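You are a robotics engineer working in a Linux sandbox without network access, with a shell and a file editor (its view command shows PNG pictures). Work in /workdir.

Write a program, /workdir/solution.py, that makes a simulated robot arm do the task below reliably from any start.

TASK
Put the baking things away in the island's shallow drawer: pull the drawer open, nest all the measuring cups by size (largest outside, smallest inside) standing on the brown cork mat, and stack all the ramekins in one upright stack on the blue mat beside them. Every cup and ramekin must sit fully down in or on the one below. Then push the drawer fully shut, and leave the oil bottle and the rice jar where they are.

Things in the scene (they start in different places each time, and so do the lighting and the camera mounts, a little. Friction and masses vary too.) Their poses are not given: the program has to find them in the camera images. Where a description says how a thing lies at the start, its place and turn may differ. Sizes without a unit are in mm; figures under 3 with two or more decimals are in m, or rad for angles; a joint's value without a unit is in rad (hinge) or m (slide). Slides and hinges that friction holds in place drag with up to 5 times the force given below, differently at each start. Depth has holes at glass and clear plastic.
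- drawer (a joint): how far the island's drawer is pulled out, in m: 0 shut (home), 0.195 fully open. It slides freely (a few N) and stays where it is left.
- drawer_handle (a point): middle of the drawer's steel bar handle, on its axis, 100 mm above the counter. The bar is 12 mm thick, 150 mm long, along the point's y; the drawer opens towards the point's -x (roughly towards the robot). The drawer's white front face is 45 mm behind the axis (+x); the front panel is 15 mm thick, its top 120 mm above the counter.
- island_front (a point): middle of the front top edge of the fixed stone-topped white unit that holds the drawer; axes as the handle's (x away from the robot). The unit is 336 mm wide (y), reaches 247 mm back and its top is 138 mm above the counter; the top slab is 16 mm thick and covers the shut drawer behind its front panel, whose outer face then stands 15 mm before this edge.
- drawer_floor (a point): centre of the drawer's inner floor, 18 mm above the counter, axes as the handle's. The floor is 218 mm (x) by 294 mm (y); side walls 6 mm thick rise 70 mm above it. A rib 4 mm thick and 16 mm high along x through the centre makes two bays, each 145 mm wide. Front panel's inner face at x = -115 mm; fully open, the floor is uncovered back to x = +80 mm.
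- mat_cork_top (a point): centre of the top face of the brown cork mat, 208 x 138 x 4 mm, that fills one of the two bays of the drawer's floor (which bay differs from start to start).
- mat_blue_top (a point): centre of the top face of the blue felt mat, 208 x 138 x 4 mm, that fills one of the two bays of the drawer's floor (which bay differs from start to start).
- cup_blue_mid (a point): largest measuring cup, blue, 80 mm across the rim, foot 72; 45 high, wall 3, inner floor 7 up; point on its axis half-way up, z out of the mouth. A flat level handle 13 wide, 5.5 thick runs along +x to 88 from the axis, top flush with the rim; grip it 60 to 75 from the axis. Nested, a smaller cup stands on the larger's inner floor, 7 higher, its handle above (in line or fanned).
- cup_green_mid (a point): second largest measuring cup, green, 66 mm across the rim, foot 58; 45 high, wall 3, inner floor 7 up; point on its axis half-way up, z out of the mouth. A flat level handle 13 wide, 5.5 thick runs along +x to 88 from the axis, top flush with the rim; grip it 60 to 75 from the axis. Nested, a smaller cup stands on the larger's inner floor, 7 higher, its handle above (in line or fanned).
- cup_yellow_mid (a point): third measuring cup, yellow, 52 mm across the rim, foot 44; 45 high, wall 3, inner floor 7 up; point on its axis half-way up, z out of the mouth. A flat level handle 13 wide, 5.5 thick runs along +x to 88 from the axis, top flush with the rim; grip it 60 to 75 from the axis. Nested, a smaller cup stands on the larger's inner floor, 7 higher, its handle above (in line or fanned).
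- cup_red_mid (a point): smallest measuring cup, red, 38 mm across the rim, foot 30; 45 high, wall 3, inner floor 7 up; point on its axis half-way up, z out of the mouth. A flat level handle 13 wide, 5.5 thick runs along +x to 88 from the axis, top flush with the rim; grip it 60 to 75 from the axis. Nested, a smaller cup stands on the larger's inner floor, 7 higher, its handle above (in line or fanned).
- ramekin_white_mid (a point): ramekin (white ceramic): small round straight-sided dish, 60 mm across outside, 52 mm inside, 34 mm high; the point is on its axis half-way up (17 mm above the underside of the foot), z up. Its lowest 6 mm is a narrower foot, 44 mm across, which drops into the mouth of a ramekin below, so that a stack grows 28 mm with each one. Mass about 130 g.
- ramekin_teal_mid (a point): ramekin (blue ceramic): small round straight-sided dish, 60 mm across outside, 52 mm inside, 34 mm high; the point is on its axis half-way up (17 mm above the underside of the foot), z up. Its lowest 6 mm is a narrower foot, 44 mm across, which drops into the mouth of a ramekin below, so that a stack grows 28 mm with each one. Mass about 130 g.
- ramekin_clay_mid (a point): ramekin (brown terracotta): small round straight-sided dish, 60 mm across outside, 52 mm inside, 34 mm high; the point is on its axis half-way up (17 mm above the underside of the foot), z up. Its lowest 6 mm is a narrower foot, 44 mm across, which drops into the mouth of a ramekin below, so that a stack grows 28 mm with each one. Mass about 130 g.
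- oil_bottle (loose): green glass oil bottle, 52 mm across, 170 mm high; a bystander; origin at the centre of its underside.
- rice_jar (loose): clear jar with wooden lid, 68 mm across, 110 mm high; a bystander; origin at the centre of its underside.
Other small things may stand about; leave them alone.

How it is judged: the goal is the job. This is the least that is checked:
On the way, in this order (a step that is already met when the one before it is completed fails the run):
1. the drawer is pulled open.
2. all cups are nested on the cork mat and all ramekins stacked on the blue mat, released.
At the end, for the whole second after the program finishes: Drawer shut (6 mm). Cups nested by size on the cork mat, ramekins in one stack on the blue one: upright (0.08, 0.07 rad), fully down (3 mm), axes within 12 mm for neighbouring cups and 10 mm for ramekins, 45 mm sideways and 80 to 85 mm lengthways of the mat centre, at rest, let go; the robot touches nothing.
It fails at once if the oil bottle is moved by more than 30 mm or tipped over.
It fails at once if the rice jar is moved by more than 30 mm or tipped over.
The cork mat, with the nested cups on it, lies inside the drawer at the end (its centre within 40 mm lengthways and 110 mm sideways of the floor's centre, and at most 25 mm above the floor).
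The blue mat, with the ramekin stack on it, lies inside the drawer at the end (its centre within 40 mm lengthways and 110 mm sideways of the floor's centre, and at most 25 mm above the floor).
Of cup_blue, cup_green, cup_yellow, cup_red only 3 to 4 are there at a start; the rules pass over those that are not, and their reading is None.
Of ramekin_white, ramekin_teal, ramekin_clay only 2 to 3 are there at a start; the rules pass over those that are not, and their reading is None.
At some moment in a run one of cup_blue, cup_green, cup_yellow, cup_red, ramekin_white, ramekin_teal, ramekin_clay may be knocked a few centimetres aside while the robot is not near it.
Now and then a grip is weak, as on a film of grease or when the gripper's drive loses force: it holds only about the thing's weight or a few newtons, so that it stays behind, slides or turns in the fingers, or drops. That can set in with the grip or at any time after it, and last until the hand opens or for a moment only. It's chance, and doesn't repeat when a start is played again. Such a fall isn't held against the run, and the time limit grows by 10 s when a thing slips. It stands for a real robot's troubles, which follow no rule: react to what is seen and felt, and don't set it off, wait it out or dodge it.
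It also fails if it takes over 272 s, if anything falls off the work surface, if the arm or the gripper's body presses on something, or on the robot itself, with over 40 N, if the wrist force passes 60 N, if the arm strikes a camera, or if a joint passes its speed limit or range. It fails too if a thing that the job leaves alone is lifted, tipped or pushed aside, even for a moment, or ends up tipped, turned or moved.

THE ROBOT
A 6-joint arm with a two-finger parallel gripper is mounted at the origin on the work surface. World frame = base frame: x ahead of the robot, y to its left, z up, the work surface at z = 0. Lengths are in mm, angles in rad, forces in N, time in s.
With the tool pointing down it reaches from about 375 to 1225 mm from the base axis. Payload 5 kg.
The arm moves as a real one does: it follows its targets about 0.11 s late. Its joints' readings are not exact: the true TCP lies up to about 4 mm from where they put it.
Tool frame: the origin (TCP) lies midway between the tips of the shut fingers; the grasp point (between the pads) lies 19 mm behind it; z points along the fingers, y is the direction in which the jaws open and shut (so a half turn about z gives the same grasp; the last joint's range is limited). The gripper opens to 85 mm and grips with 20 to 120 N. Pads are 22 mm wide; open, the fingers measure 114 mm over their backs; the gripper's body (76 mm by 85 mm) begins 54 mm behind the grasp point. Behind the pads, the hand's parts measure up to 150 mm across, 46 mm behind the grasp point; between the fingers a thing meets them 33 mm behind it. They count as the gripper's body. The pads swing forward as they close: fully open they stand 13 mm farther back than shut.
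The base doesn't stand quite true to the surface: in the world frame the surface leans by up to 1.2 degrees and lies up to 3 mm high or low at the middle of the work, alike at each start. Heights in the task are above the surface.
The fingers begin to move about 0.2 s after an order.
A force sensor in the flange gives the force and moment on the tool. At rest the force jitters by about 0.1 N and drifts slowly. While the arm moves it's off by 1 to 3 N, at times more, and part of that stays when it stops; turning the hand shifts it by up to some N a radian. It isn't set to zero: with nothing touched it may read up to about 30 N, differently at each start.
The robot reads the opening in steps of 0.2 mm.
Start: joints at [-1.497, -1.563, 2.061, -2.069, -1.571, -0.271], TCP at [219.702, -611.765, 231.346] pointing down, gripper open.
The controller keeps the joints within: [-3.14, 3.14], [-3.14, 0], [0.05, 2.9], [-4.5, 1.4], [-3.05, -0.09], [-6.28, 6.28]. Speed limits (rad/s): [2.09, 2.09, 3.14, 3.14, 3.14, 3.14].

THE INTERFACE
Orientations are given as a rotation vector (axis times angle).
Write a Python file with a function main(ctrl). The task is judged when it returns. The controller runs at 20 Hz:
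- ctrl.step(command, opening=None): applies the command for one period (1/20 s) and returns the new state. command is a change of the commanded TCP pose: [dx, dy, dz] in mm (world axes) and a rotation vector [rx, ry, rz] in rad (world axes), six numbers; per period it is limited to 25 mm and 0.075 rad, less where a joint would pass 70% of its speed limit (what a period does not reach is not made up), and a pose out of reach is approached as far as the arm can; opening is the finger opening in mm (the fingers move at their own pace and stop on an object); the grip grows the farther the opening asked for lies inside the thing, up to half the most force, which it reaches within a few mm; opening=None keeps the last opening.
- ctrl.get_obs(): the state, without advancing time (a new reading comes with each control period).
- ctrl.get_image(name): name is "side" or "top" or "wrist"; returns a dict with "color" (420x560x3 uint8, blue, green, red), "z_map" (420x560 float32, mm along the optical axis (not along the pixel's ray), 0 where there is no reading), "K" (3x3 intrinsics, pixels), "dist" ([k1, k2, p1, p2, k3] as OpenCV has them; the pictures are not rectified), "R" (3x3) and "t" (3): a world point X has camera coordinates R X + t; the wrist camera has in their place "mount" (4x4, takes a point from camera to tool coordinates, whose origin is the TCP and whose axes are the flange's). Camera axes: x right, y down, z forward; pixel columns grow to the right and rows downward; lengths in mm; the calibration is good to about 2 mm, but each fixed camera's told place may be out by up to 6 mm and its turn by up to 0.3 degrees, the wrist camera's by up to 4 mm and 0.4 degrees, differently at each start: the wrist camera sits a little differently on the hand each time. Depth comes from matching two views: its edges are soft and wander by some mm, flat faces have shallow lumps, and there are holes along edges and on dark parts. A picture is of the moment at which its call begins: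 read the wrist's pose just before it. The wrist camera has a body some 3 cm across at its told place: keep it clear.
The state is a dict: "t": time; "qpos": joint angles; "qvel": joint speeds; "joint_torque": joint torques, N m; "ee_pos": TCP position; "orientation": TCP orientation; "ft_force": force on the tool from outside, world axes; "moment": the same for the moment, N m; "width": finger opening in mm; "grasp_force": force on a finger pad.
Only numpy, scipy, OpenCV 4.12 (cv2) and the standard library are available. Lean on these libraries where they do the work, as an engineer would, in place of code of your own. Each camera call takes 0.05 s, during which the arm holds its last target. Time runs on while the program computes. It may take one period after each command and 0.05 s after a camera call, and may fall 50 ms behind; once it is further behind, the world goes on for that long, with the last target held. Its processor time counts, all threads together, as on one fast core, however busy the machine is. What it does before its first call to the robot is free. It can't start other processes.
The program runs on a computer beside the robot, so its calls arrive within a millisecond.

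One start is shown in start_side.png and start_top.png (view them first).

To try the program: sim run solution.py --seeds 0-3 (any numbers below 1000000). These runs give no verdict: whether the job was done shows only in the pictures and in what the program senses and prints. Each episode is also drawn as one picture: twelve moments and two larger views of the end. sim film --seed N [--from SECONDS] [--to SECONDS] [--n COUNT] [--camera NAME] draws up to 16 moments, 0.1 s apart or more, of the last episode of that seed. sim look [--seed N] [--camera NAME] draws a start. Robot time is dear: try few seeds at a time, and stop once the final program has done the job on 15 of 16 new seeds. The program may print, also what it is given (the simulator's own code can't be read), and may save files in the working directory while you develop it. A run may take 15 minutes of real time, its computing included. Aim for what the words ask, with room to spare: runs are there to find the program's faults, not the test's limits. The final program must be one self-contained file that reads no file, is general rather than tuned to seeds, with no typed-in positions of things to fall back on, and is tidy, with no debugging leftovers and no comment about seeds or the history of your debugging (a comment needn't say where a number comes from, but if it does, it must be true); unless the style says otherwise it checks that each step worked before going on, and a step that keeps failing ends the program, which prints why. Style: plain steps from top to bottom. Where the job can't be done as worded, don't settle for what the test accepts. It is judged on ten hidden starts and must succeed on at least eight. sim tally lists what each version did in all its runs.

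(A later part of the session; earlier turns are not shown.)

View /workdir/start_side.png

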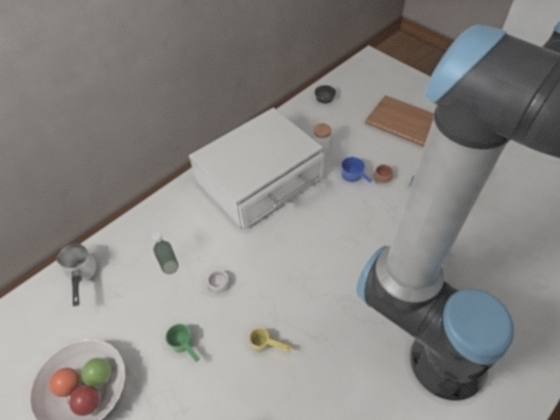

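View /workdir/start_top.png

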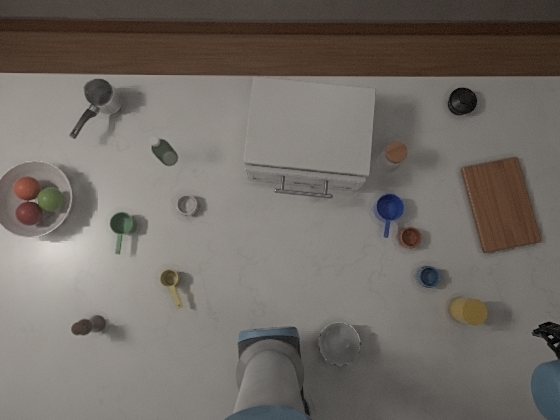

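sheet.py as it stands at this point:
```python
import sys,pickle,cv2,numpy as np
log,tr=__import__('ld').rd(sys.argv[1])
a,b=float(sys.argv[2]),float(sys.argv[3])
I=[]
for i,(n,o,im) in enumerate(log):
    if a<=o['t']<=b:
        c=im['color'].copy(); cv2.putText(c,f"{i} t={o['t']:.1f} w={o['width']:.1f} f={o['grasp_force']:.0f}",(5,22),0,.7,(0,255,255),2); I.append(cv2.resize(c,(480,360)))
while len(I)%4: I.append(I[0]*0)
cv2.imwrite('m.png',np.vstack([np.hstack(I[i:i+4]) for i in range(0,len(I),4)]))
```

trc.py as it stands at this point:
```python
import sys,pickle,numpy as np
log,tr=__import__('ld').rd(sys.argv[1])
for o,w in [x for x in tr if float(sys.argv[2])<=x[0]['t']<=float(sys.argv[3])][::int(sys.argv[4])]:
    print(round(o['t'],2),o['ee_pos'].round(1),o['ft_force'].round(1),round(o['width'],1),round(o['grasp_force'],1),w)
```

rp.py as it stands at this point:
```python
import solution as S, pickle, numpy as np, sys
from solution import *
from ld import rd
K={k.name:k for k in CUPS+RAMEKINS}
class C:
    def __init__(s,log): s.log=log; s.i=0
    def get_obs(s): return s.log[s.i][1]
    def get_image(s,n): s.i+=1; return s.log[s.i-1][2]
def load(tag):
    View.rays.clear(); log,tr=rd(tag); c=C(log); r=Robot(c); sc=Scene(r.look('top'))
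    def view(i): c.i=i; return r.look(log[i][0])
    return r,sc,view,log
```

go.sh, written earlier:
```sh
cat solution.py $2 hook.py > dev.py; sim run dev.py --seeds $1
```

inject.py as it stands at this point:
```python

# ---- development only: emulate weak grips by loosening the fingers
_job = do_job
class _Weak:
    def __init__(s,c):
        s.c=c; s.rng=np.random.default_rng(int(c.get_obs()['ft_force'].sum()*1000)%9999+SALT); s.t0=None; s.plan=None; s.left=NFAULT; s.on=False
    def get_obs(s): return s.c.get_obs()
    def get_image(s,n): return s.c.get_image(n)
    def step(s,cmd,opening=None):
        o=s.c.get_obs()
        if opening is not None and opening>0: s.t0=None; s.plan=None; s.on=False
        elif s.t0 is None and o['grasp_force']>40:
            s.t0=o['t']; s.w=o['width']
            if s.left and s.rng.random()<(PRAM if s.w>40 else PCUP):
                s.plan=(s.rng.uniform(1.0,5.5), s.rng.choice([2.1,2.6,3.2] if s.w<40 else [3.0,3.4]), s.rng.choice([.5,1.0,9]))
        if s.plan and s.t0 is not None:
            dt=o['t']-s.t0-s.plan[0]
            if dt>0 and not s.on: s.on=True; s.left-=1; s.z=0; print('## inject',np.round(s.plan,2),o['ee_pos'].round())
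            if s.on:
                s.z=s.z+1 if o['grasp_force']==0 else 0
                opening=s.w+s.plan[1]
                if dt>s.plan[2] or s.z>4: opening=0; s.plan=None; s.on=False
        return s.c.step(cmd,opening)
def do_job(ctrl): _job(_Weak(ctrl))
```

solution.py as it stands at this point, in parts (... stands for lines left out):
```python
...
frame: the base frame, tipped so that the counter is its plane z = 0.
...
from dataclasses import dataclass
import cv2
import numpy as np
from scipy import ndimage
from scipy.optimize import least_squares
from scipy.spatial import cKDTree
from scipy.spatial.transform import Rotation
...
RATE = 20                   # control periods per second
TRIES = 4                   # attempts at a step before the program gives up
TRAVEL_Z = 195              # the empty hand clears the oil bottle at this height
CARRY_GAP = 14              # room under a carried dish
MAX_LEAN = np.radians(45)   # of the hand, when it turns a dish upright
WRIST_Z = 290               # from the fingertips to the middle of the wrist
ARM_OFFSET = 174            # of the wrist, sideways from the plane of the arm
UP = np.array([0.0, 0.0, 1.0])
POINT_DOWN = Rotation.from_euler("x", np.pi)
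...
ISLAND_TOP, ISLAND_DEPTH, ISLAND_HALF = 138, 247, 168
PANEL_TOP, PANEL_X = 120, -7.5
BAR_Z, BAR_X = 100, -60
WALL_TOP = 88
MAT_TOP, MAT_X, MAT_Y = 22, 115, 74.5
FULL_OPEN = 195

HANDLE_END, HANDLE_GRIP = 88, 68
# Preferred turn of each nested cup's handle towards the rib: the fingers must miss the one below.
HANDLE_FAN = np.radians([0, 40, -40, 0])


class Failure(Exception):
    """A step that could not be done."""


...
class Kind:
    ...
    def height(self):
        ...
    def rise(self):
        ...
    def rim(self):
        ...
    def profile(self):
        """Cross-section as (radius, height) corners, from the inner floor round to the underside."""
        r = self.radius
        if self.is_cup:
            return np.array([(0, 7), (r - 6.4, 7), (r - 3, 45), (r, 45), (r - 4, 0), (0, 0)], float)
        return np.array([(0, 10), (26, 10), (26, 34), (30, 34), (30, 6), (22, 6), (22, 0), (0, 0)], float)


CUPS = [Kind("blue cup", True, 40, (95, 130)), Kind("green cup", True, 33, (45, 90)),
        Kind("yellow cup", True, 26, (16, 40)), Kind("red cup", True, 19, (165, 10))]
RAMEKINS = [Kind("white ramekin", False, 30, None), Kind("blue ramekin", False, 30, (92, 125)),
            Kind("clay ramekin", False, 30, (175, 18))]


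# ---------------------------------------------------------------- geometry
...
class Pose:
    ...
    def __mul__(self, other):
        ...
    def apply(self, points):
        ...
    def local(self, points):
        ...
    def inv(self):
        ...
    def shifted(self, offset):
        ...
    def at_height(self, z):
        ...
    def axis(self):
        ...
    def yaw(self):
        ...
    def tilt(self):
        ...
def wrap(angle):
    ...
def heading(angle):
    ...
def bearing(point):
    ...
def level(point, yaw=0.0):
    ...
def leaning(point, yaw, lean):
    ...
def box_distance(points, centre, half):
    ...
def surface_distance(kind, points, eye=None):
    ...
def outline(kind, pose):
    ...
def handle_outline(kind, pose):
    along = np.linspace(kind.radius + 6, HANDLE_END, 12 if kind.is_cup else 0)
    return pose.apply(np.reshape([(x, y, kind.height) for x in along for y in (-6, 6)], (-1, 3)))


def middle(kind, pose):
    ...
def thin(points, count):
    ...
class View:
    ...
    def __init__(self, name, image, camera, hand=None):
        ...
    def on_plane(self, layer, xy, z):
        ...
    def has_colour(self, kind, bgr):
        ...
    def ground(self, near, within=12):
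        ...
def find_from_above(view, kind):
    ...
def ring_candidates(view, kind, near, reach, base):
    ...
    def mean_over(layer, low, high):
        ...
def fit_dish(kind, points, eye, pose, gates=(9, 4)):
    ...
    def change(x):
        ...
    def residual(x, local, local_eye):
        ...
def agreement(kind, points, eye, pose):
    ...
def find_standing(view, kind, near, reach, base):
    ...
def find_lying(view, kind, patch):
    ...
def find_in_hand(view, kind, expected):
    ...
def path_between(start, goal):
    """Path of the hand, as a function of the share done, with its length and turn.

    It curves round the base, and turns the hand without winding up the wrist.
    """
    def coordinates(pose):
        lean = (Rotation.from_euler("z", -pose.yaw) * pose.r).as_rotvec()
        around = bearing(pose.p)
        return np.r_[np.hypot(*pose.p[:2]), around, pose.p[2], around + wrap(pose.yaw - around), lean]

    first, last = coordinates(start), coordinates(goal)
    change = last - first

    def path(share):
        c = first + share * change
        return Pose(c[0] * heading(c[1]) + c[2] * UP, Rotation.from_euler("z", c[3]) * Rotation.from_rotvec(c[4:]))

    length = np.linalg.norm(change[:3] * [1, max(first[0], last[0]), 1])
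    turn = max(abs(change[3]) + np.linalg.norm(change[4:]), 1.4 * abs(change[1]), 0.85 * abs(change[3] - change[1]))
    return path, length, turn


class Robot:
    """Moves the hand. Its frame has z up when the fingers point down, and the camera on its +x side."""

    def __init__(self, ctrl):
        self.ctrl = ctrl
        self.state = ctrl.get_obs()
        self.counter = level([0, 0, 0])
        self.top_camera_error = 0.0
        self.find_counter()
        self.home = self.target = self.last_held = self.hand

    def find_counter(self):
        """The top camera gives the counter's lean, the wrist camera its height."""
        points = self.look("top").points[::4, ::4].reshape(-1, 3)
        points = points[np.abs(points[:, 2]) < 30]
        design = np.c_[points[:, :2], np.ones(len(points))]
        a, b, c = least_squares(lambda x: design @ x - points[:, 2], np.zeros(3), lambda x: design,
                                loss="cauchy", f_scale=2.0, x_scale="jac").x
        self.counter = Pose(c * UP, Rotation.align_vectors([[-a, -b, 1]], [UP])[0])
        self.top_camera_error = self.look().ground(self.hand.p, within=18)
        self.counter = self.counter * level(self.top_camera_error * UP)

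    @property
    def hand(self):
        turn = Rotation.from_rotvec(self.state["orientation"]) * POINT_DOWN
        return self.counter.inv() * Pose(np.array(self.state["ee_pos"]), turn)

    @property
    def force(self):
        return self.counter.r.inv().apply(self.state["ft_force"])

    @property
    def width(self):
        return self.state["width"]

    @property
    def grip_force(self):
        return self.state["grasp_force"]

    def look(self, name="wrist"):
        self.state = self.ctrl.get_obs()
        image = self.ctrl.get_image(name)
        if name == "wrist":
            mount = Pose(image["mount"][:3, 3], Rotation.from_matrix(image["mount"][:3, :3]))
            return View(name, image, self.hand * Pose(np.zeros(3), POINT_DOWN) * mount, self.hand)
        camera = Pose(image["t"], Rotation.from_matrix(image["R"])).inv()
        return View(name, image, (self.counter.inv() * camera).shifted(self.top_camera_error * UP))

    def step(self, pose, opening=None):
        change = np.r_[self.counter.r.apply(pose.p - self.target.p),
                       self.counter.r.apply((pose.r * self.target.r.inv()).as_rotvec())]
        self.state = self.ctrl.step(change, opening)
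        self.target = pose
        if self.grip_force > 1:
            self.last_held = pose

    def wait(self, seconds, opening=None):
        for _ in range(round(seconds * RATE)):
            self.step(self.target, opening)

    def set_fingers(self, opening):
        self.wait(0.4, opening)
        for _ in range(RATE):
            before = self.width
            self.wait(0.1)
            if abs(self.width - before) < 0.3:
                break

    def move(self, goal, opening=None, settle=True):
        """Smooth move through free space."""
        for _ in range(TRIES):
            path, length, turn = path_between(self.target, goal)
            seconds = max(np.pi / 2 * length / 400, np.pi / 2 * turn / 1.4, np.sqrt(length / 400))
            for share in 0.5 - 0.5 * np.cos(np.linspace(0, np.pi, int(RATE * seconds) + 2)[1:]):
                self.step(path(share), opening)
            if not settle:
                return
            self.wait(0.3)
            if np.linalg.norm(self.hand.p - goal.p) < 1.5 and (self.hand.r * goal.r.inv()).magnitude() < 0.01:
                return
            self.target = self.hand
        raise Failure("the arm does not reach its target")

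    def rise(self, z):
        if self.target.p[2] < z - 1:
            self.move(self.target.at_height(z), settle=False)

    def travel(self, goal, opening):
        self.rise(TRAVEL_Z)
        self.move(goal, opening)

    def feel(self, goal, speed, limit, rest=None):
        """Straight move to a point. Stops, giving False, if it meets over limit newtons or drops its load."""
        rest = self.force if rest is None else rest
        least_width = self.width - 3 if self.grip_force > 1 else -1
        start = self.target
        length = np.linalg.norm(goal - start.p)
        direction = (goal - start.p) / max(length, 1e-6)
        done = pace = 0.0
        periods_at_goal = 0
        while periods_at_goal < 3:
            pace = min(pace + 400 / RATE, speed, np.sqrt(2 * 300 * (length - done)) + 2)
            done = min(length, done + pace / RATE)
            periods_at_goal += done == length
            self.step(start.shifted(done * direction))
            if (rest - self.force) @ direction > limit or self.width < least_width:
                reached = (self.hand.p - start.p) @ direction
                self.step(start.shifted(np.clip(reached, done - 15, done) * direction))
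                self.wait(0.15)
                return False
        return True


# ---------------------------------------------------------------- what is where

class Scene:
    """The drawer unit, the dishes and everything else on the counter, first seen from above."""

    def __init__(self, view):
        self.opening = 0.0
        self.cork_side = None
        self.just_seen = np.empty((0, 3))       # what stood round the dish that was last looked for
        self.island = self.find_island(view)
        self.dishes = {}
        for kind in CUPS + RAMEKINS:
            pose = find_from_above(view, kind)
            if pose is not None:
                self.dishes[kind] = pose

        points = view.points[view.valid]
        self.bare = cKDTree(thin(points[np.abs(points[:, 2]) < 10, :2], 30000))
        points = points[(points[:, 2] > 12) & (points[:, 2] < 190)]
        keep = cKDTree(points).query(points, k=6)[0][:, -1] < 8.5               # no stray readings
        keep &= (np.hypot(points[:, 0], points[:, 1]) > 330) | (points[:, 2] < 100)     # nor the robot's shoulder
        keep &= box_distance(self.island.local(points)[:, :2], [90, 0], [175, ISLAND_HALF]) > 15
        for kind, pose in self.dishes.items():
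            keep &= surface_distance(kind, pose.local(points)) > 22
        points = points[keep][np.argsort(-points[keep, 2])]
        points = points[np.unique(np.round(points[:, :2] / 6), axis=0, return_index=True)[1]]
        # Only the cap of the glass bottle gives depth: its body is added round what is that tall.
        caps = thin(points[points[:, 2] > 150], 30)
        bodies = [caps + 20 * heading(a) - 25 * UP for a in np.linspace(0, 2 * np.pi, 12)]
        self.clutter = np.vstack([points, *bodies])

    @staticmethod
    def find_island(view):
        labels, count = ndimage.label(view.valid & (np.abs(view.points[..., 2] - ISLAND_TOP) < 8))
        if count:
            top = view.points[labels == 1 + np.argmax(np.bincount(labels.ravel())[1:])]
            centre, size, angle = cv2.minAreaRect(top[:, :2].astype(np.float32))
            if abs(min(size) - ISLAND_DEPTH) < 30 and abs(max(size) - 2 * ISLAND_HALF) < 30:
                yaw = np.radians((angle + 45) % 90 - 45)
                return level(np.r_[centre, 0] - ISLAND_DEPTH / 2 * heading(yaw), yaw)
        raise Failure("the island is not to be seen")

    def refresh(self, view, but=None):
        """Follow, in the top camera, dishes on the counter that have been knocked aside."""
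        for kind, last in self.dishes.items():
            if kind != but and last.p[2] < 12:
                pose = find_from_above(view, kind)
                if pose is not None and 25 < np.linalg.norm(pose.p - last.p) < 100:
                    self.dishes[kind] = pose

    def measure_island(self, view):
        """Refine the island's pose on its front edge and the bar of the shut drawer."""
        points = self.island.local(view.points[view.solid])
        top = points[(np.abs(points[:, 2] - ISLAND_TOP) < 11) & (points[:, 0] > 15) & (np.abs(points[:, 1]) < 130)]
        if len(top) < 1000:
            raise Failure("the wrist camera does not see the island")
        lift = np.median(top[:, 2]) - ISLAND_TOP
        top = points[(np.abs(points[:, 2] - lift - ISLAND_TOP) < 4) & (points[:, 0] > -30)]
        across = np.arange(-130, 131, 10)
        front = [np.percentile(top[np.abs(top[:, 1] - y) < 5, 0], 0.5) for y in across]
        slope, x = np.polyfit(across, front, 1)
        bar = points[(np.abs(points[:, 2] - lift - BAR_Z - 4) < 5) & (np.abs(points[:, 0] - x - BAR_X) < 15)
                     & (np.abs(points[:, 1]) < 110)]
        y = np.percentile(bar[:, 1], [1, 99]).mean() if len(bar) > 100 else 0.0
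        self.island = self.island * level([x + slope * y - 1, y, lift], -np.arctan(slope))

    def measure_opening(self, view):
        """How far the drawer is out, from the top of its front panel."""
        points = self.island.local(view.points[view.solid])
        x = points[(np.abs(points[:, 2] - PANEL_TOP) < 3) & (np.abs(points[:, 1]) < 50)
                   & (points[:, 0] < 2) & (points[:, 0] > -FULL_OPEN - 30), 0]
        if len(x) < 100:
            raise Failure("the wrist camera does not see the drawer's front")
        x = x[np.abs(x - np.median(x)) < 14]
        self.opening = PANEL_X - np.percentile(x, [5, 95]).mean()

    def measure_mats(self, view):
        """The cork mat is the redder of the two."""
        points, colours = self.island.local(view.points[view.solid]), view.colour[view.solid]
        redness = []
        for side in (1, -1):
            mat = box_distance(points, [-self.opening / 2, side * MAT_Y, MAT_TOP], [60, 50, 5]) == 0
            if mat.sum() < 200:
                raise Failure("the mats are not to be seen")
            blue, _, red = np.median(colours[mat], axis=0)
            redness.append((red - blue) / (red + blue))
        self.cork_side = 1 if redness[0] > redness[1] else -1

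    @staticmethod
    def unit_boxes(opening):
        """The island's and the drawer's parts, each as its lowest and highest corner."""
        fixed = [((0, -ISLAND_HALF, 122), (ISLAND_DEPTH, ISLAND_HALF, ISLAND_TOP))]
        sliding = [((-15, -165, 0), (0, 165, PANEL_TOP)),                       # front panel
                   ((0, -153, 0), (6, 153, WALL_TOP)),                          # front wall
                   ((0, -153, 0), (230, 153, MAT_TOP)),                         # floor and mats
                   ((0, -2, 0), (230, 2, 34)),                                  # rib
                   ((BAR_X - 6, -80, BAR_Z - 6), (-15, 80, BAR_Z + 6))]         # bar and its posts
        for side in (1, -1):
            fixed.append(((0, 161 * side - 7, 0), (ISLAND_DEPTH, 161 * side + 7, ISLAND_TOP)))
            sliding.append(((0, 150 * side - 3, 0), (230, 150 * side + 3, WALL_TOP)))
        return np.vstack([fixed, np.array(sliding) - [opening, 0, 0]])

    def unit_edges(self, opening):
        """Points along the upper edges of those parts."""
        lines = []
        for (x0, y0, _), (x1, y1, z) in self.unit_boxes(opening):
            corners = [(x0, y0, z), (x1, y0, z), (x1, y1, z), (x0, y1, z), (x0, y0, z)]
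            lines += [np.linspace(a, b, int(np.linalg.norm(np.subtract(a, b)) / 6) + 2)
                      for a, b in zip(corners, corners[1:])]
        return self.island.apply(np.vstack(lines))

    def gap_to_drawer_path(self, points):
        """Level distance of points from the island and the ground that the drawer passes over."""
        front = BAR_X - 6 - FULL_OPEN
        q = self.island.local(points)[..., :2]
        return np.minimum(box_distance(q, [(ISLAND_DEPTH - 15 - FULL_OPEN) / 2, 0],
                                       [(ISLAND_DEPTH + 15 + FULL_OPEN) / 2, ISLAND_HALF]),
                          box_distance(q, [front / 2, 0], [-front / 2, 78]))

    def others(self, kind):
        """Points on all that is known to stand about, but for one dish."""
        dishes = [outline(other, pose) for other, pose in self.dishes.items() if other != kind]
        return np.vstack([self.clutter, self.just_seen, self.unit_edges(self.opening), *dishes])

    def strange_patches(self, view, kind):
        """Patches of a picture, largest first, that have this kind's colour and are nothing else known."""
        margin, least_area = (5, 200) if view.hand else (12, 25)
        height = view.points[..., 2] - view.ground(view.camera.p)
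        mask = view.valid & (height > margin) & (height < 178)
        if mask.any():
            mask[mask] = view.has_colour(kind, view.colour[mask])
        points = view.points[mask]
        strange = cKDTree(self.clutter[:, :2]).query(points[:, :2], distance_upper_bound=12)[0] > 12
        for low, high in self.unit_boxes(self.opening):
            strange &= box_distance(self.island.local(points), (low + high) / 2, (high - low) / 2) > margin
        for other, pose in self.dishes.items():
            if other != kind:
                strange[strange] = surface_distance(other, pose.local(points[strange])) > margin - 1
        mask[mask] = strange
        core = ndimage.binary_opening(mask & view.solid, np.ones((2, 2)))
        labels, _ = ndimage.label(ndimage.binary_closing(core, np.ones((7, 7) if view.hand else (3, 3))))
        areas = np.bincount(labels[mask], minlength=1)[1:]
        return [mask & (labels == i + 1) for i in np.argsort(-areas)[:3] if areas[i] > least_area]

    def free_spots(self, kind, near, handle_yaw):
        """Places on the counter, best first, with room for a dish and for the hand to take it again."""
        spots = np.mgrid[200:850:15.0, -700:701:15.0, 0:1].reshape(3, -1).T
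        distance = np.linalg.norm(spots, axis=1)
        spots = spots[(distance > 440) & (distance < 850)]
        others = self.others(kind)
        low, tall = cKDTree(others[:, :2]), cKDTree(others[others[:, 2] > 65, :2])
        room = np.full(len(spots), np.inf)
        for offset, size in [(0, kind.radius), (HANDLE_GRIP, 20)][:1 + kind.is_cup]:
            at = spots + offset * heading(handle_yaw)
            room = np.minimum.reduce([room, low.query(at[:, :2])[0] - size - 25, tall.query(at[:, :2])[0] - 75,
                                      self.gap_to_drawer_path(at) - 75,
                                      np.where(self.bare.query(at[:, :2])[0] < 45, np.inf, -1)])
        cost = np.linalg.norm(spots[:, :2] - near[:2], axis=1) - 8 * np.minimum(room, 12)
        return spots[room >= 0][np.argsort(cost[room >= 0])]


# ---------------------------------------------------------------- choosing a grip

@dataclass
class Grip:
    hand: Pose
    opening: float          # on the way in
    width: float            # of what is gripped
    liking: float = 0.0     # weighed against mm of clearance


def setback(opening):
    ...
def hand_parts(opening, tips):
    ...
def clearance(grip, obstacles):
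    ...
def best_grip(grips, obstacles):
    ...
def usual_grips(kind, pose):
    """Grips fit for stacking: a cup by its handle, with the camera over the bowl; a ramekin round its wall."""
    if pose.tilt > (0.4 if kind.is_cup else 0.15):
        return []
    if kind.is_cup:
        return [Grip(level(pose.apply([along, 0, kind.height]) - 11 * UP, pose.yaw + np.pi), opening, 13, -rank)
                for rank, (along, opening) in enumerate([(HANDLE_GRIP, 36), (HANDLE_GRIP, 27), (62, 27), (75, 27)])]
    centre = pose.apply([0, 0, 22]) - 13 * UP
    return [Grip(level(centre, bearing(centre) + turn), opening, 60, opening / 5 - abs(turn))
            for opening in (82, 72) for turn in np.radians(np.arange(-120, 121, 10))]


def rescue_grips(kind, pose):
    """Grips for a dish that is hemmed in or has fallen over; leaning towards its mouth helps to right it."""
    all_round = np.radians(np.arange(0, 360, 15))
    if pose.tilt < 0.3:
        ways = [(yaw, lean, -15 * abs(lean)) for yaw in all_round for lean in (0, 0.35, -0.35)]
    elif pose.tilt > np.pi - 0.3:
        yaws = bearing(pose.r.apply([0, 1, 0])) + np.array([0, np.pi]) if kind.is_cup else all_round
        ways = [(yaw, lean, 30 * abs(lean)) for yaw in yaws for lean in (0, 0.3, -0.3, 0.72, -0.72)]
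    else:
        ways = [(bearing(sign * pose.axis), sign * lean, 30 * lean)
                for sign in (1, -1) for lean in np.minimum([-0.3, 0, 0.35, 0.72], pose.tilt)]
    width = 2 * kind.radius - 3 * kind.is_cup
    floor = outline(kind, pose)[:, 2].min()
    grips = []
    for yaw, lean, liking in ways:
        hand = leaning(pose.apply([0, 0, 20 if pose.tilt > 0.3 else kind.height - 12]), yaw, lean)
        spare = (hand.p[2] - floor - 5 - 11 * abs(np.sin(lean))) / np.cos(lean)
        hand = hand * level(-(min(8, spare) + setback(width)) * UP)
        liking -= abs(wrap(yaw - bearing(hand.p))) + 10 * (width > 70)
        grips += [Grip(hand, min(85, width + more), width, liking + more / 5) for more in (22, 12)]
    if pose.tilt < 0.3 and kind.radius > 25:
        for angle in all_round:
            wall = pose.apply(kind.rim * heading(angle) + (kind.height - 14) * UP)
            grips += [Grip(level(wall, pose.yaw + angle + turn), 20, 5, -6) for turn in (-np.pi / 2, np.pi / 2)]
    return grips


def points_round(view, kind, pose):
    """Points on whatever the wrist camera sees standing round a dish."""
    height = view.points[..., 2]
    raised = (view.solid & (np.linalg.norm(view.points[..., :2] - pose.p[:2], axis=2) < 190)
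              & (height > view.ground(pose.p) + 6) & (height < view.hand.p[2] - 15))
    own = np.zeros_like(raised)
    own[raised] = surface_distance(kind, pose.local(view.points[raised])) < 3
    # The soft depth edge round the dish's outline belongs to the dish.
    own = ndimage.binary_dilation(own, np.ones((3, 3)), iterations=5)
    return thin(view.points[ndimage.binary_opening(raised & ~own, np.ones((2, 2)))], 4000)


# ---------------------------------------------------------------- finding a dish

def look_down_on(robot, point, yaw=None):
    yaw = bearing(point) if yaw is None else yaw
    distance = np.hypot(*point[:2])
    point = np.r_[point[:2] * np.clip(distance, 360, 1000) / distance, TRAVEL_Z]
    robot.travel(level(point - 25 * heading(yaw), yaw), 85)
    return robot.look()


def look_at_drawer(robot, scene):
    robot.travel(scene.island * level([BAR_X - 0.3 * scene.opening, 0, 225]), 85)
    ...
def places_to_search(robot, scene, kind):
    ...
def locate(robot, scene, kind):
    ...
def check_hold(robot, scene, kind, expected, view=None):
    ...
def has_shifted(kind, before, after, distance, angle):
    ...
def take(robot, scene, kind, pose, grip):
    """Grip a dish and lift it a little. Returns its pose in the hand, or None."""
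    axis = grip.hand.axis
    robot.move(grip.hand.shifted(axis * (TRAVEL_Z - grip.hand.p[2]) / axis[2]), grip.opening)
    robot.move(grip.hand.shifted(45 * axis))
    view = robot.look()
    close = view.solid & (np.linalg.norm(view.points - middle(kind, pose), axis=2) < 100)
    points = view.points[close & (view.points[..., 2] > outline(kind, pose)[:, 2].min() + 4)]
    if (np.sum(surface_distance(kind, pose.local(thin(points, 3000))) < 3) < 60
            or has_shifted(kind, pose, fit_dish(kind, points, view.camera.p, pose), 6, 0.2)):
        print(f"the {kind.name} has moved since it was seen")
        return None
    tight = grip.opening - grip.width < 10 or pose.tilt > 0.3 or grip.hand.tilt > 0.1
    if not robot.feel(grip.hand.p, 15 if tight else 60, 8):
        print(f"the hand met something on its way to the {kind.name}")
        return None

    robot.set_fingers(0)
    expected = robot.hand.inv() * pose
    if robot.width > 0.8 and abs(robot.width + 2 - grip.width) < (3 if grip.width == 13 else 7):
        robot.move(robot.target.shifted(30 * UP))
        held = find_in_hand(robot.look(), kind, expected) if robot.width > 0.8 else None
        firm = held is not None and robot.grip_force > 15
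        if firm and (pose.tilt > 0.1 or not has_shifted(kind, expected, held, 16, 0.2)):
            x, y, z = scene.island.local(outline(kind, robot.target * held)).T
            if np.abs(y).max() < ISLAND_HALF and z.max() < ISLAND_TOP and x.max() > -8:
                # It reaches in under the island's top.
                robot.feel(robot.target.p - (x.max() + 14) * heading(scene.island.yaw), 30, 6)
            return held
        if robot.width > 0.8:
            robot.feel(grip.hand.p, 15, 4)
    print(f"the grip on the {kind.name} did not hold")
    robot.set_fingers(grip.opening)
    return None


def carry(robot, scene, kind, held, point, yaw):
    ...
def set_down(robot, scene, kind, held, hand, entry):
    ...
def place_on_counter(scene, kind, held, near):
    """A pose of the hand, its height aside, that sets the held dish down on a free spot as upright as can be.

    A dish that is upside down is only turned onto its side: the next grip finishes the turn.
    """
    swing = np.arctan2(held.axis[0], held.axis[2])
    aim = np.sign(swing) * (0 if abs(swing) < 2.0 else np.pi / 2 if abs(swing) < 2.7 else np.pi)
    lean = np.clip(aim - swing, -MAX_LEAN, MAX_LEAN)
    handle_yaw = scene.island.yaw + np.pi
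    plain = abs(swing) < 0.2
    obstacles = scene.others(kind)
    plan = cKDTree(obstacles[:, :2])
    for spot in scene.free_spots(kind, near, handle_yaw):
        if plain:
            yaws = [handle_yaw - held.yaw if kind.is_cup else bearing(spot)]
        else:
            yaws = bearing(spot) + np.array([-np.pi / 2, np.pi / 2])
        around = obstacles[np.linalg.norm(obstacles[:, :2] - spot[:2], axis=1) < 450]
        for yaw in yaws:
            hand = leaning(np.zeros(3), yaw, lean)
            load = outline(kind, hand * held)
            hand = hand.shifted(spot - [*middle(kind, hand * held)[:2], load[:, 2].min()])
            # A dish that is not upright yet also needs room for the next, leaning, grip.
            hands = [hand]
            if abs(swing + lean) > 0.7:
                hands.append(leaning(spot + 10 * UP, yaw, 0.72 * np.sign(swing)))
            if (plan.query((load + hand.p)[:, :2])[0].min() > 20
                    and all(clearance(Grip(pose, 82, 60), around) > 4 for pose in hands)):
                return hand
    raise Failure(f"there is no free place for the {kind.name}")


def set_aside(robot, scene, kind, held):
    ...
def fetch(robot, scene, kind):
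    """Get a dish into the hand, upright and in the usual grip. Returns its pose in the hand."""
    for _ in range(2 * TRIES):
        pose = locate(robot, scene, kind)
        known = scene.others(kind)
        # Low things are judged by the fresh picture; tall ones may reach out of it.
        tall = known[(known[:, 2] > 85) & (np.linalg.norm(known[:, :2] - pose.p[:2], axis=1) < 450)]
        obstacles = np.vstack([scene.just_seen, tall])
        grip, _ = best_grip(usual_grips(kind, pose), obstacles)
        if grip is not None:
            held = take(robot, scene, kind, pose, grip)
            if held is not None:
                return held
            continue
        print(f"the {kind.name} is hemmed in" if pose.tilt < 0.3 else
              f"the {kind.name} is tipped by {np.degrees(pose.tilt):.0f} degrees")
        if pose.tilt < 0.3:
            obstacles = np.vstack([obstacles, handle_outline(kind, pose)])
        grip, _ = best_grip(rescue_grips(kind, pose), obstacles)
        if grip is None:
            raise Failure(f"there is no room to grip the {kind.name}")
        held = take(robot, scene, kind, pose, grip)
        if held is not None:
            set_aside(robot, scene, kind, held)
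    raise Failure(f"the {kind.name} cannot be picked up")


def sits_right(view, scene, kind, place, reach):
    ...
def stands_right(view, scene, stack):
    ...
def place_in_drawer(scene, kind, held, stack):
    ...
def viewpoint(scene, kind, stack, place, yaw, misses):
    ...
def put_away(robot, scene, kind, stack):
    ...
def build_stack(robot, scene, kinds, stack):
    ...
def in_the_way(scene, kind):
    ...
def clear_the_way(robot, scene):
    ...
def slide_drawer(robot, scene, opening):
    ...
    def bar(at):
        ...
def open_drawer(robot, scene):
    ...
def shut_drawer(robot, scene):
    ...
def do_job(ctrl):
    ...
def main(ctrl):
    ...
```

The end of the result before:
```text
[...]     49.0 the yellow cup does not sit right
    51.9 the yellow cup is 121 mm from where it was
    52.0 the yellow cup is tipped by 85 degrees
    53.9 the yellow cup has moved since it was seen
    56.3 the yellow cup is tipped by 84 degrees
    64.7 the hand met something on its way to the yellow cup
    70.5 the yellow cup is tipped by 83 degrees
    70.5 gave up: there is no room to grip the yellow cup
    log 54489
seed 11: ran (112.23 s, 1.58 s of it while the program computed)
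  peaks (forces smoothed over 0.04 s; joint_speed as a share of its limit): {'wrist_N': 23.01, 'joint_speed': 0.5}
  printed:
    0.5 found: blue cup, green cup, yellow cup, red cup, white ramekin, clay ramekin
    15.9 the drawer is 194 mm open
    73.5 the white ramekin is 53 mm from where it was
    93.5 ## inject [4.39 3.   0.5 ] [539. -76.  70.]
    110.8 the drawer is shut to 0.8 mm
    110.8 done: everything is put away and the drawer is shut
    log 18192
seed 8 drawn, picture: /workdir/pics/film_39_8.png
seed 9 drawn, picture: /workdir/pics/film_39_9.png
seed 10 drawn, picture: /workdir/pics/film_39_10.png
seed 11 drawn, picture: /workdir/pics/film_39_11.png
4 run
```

```bash
cd /workdir; python3 sheet.py 54489 46 72; python3 trc.py 54489 63.5 65 2
```

View /workdir/m.png

```text
63.52 [479.2 -11.3  53.5] [ 6.2 22.3 15. ] 71.0 1.1 None
63.62 [478.2 -11.3  52.4] [ 5.8 22.4 12.6] 71.0 0.1 None
63.72 [477.1 -11.4  51.2] [ 6.1 22.5 13. ] 71.0 0.2 None
63.82 [476.1 -11.5  50.1] [ 5.5 21.9 13.1] 71.0 0.2 None
63.92 [475.1 -11.6  49. ] [ 5.9 22.4 13.1] 71.0 0.2 None
64.02 [474.1 -11.7  47.9] [ 5.9 21.3 13. ] 71.0 0.1 None
64.12 [473.1 -11.9  46.7] [ 5.6 22.2 12.9] 71.0 0.1 None
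64.22 [472.1 -12.   45.6] [ 5.9 22.2 12.6] 71.0 0.1 None
64.32 [471.2 -12.1  44.5] [ 6.4 22.2 14.1] 71.0 0.9 None
64.42 [470.5 -12.3  43.6] [ 9.7 22.6 19.2] 71.0 3.4 None
64.52 [470.  -12.5  42.8] [12.8 23.6 24.2] 71.0 6.1 None
64.62 [470.4 -12.3  43.3] [ 8.7 23.3 17.4] 71.0 3.2 None
64.72 [470.4 -12.3  43.5] [ 8.8 22.9 15. ] 71.0 2.7 None
64.82 [469.9 -12.1  47.6] [ 5.7 22.2  9.8] 71.0 0.0 None
64.92 [469.9 -11.9  64. ] [ 5.4 22.  10.6] 71.0 0.0 None
```

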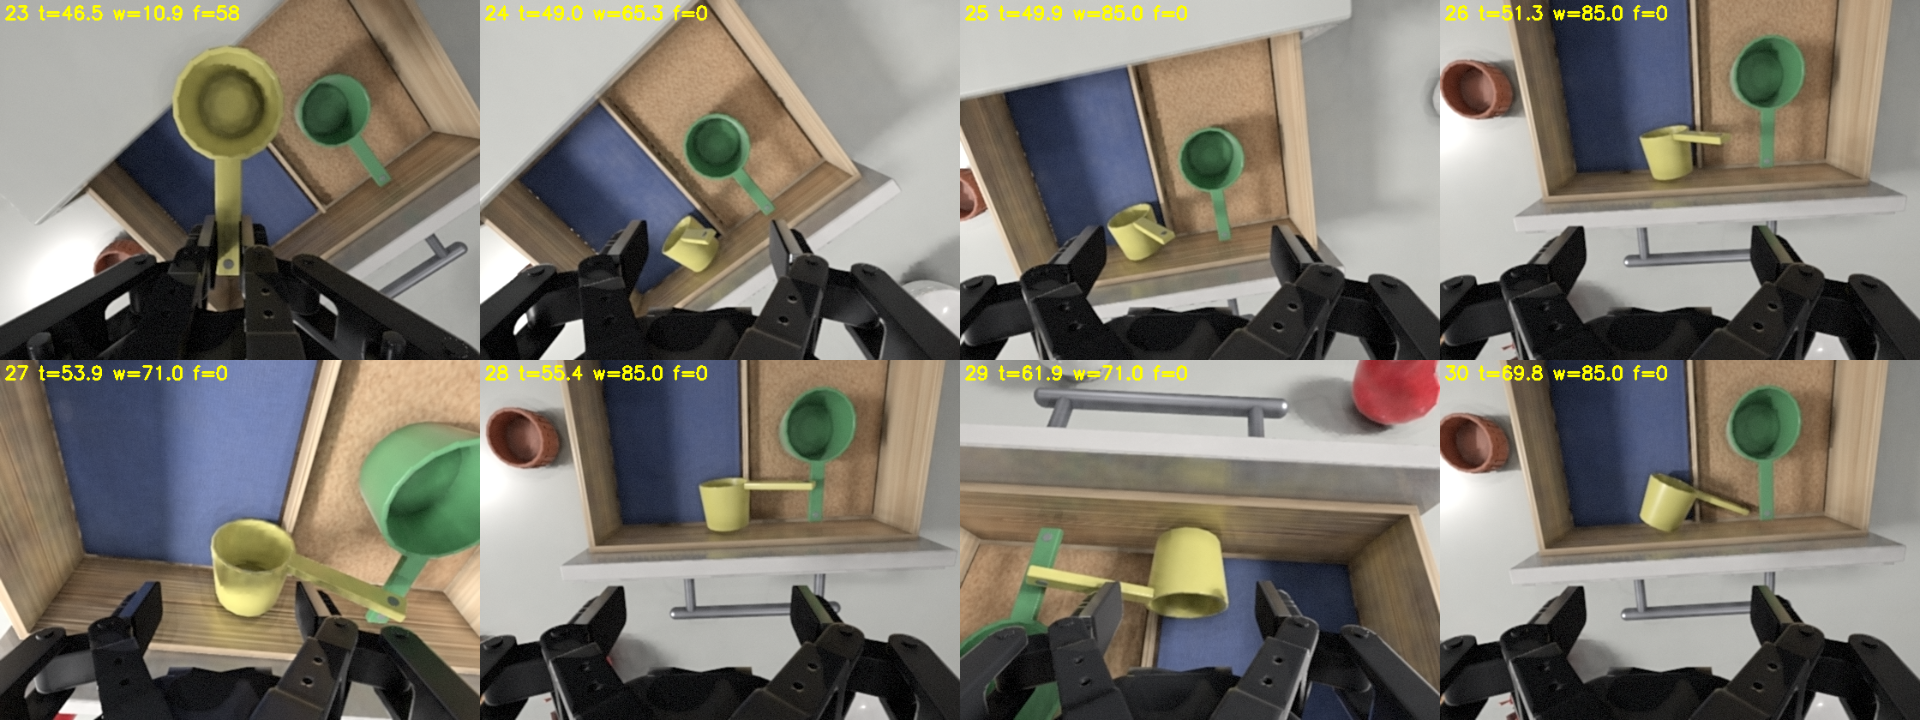

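```bash
cd /workdir; python3 - <<'E'
exec(open('ed.py').read())
rep("np.radians([0, 40, -40, 0])","np.radians([0, -40, 40, 0])")
rep("(height < 178)","(height < TRAVEL_Z - 3)")
between('def rescue_grips','def points_round','''def rescue_grips(kind, pose):
    """Grips for a dish that is hemmed in or has fallen over; leaning towards its mouth helps to right it."""
    all_round = np.radians(np.arange(0, 360, 15))
    on_side = 0.3 < pose.tilt < np.pi - 0.3
    if on_side:
        ways = [(bearing(sign * pose.axis), sign * lean, 30 * lean)
                for sign in (1, -1) for lean in np.minimum([-0.3, 0, 0.35, 0.55, 0.72], pose.tilt)]
        holds = [(20, 8), (20, 3), (kind.height - 16, 3), (13, 5)]
    elif pose.tilt < 0.3:
        ways = [(yaw, lean, -15 * abs(lean)) for yaw in all_round for lean in (0, 0.35, -0.35)]
        holds = [(kind.height - 12, 8)]
    else:
        yaws = bearing(pose.r.apply([0, 1, 0])) + np.array([0, np.pi]) if kind.is_cup else all_round
        ways = [(yaw, lean, 30 * abs(lean)) for yaw in yaws for lean in (0, 0.3, -0.3, 0.72, -0.72)]
        holds = [(18, 8)]
    floor = outline(kind, pose)[:, 2].min()

    def reaching(point, yaw, lean, depth, width):
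        """The hand with its fingertips depth beyond a point, or as far as the floor allows."""
        spare = (point[2] - floor - 5 - 11 * abs(np.sin(lean))) / np.cos(lean)
        return leaning(point, yaw, lean) * level(-(min(depth, spare) + setback(width)) * UP)

    # Round the body.
    grips = []
    width = 2 * kind.radius - 3 * kind.is_cup
    for yaw, lean, liking in ways:
        liking -= abs(wrap(yaw - bearing(pose.p))) + 10 * (width > 70)
        for rank, (height, depth) in enumerate(holds):
            hand = reaching(pose.apply(height * UP), yaw, lean, depth, width)
            grips += [Grip(hand, min(85, width + more), width, liking - rank + more / 5) for more in (22, 12)]
    # With one finger inside the wall.
    if pose.tilt < 0.3 and kind.radius > 25:
        for angle in all_round:
            wall = pose.apply(kind.rim * heading(angle) + (kind.height - 14) * UP)
            grips += [Grip(level(wall, pose.yaw + angle + turn), 20, 5, -6) for turn in (-np.pi / 2, np.pi / 2)]
    # On the flat faces of a handle that stands on edge.
    if kind.is_cup and abs(pose.axis[2]) < 0.4:
        for along in (kind.radius + 18, 64, 76):
            point = pose.apply([along, 0, 42])
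            grips += [Grip(reaching(point, bearing(pose.axis) + turn, lean, 9, 5), 22, 5.5, -5 - 10 * abs(lean), True)
                      for turn in (-np.pi / 2, np.pi / 2) for lean in (0, 0.3, -0.3)]
    handle = handle_outline(kind, pose)
    return [grip for grip in grips if grip.on_handle or clearance(grip, handle) > 2.5]


''')
rep('''    liking: float = 0.0     # weighed against mm of clearance
''','''    liking: float = 0.0     # weighed against mm of clearance
    on_handle: bool = False
''')
rep('''        return [Grip(level(pose.apply([along, 0, kind.height]) - 11 * UP, pose.yaw + np.pi), opening, 13, -rank)
''','''        return [Grip(level(pose.apply([along, 0, kind.height]) - 11 * UP, pose.yaw + np.pi), opening, 13, -rank, True)
''')
rep("(3 if grip.width == 13 else 7)","(3 if grip.on_handle else 7)")
rep('''        if pose.tilt < 0.3:
            obstacles = np.vstack([obstacles, handle_outline(kind, pose)])
''','')
rep('''    return pose.apply(np.reshape([(x, y, kind.height) for x in along for y in (-6, 6)], (-1, 3)))''','''    points = [(x, y, z) for x in along for y in (-6.5, 6.5) for z in (39.5, 45)]
    return pose.apply(np.reshape(points, (-1, 3)))''')
between('''    swing = np.arctan2(held.axis[0]''','''    raise Failure(f"there is no free place''','''    aim = 0 if held.tilt < 2.0 else np.pi / 2 if held.tilt < 2.7 else np.pi
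    lean = np.clip(held.tilt - aim, -MAX_LEAN, MAX_LEAN)
    mouth = bearing(held.axis)
    handle_yaw = scene.island.yaw + np.pi
    obstacles = scene.others(kind)
    plan = cKDTree(obstacles[:, :2])
    for spot in scene.free_spots(kind, near, handle_yaw):
        if held.tilt < 0.2:
            mouth_yaws = [mouth + (handle_yaw - held.yaw if kind.is_cup else bearing(spot))]
        else:
            mouth_yaws = bearing(spot) + np.array([-np.pi / 2, np.pi / 2])      # the arm leans best sideways
        around = obstacles[np.linalg.norm(obstacles[:, :2] - spot[:2], axis=1) < 450]
        for yaw in mouth_yaws:
            hand = leaning(np.zeros(3), yaw, -lean) * level(np.zeros(3), -mouth)
            load = outline(kind, hand * held)
            hand = hand.shifted(spot - [*middle(kind, hand * held)[:2], load[:, 2].min()])
            # A dish that is not upright yet also needs room for the next, leaning, grip.
            hands = [hand]
            if held.tilt - lean > 0.7:
                hands.append(leaning(spot + 10 * UP, yaw + np.pi, -0.72))
            if (plan.query((load + hand.p)[:, :2])[0].min() > 20
                    and all(clearance(Grip(pose, 82, 60), around) > 4 for pose in hands)):
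                return hand
''')
save()
E
cat > t11.py <<'E'
from rp import *
r,sc,view,log=load(54489); k=K['yellow cup']
i=[i for i,x in enumerate(log) if 10<x[1]['t']<20 and x[0]=='wrist' and x[1]['ee_pos'][2]>210][0]; sc.measure_island(view(i)); sc.opening=194
sc.dishes[K['green cup']]=find_standing(view(25),K['green cup'],view(25).hand.p,130,sc.island.p[2]+22)
for i in (26,28,30):
    v=view(i); p=find_lying(v,k,sc.strange_patches(v,k)[0]); sc.just_seen=points_round(v,k,p); kn=sc.others(k)
    g,gap=best_grip(rescue_grips(k,p),np.vstack([sc.just_seen,kn[kn[:,2]>85]]))
    print(i,sc.island.local(p.p).round(),g and (g.hand.p.round(),round(g.hand.yaw,2),round(g.hand.tilt,2),g.opening,g.width,round(gap)))
    if g: h=place_on_counter(sc,k,g.hand.inv()*p,p.p); print(h.p.round(),h.tilt,(h*g.hand.inv()*p).tilt)
E
python3 t11.py
(cat inject.py; echo "SALT=1;NFAULT=2;PRAM=.9;PCUP=.15") | sed 's/\[3.0,3.4\]/[3.4]/; s/rng.uniform(1.0,5.5)/rng.uniform(1.0,3.5)/' > inj.py; sh go.sh 12-14 inj.py| grep -v " off "
```

```text
26 [-183.   30.   43.] (array([495., -36.,  87.]), np.float64(-1.4), np.float64(0.0), 22, 5.5, 20)
[468. 246.  73.] 0.7853981633974484 0.7032368612631397
28 [-183.   21.   43.] (array([496., -77.,  74.]), np.float64(-1.47), np.float64(0.0), 22, 5.5, 8)
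[377. 208.  64.] 0.7853981633974484 0.6897404391532783
30 [-179.   41.   42.] None
seed 12: ran (163.98 s, 4.98 s of it while the program computed)
  peaks (forces smoothed over 0.04 s; joint_speed as a share of its limit): {'wrist_N': 21.73, 'joint_speed': 0.52}
  printed:
    0.4 found: blue cup, green cup, yellow cup, red cup, white ramekin, blue ramekin, clay ramekin
    0.6 moving the clay ramekin out of the drawer's way
    3.3 the clay ramekin is hemmed in
    11.5 ## inject [1.54 3.4  0.5 ] [ 466. -209.   82.]
    14.4 the clay ramekin slipped from the hand
    18.0 the clay ramekin is 61 mm from where it was
    18.0 the clay ramekin is tipped by 90 degrees
    26.5 ## inject [1.66 3.4  9.  ] [ 457. -155.  154.]
    27.7 the clay ramekin slipped from the hand
    31.6 the clay ramekin is 153 mm from where it was
    55.6 the drawer is 195 mm open
    162.6 the drawer is shut to 1.1 mm
    162.6 done: everything is put away and the drawer is shut
    log 25647
seed 13: ran (153.12 s, 3.02 s of it while the program computed)
  peaks (forces smoothed over 0.04 s; joint_speed as a share of its limit): {'wrist_N': 20.44, 'joint_speed': 0.54}
  printed:
    0.4 found: blue cup, green cup, yellow cup, red cup, white ramekin, blue ramekin, clay ramekin
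    17.1 the drawer is 194 mm open
    90.9 ## inject [2.91 3.4  9.  ] [563. -18. 165.]
    92.0 the blue ramekin slipped from the hand
    96.3 the blue ramekin is 71 mm from where it was
    102.5 the white ramekin has moved 27 mm in the drawer
    102.7 ## inject [3.35 3.4  0.5 ] [521.  85. 109.]
    103.6 the blue ramekin has shifted in the hand
    104.5 the blue ramekin slipped from the hand
    125.1 the clay ramekin slipped from the hand
    151.8 the drawer is shut to 1.1 mm
    151.8 done: everything is put away and the drawer is shut
    log 41569
seed 14: ran (42.38 s, 5.53 s of it while the program computed)
  peaks (forces smoothed over 0.04 s; joint_speed as a share of its limit): {'wrist_N': 16.06, 'joint_speed': 0.47}
  printed:
    0.4 found: blue cup, yellow cup, red cup, white ramekin, blue ramekin, clay ramekin
    0.5 moving the red cup out of the drawer's way
    15.3 moving the clay ramekin out of the drawer's way
    21.3 ## inject [1.69 3.4  9.  ] [552. 213.  25.]
    21.9 the grip on the clay ramekin did not hold
    24.8 the clay ramekin is 29 mm from where it was
    25.9 the clay ramekin has moved since it was seen
    27.1 the clay ramekin is 29 mm from where it was
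    28.2 the clay ramekin has moved since it was seen
    29.5 the clay ramekin is 29 mm from where it was
    30.6 the clay ramekin has moved since it was seen
    31.9 the clay ramekin is 29 mm from where it was
    33.0 the clay ramekin has moved since it was seen
    34.2 the clay ramekin is 29 mm from where it was
    35.3 the clay ramekin has moved since it was seen
    37.0 the clay ramekin is 29 mm from where it was
    38.0 the clay ramekin has moved since it was seen
    39.9 the clay ramekin is 29 mm from where it was
    41.0 the clay ramekin has moved since it was seen
    41.0 gave up: the clay ramekin cannot be picked up
    log 87846
seed 12 drawn, picture: /workdir/pics/film_42_12.png
seed 13 drawn, picture: /workdir/pics/film_42_13.png
seed 14 drawn, picture: /workdir/pics/film_42_14.png
3 run
```

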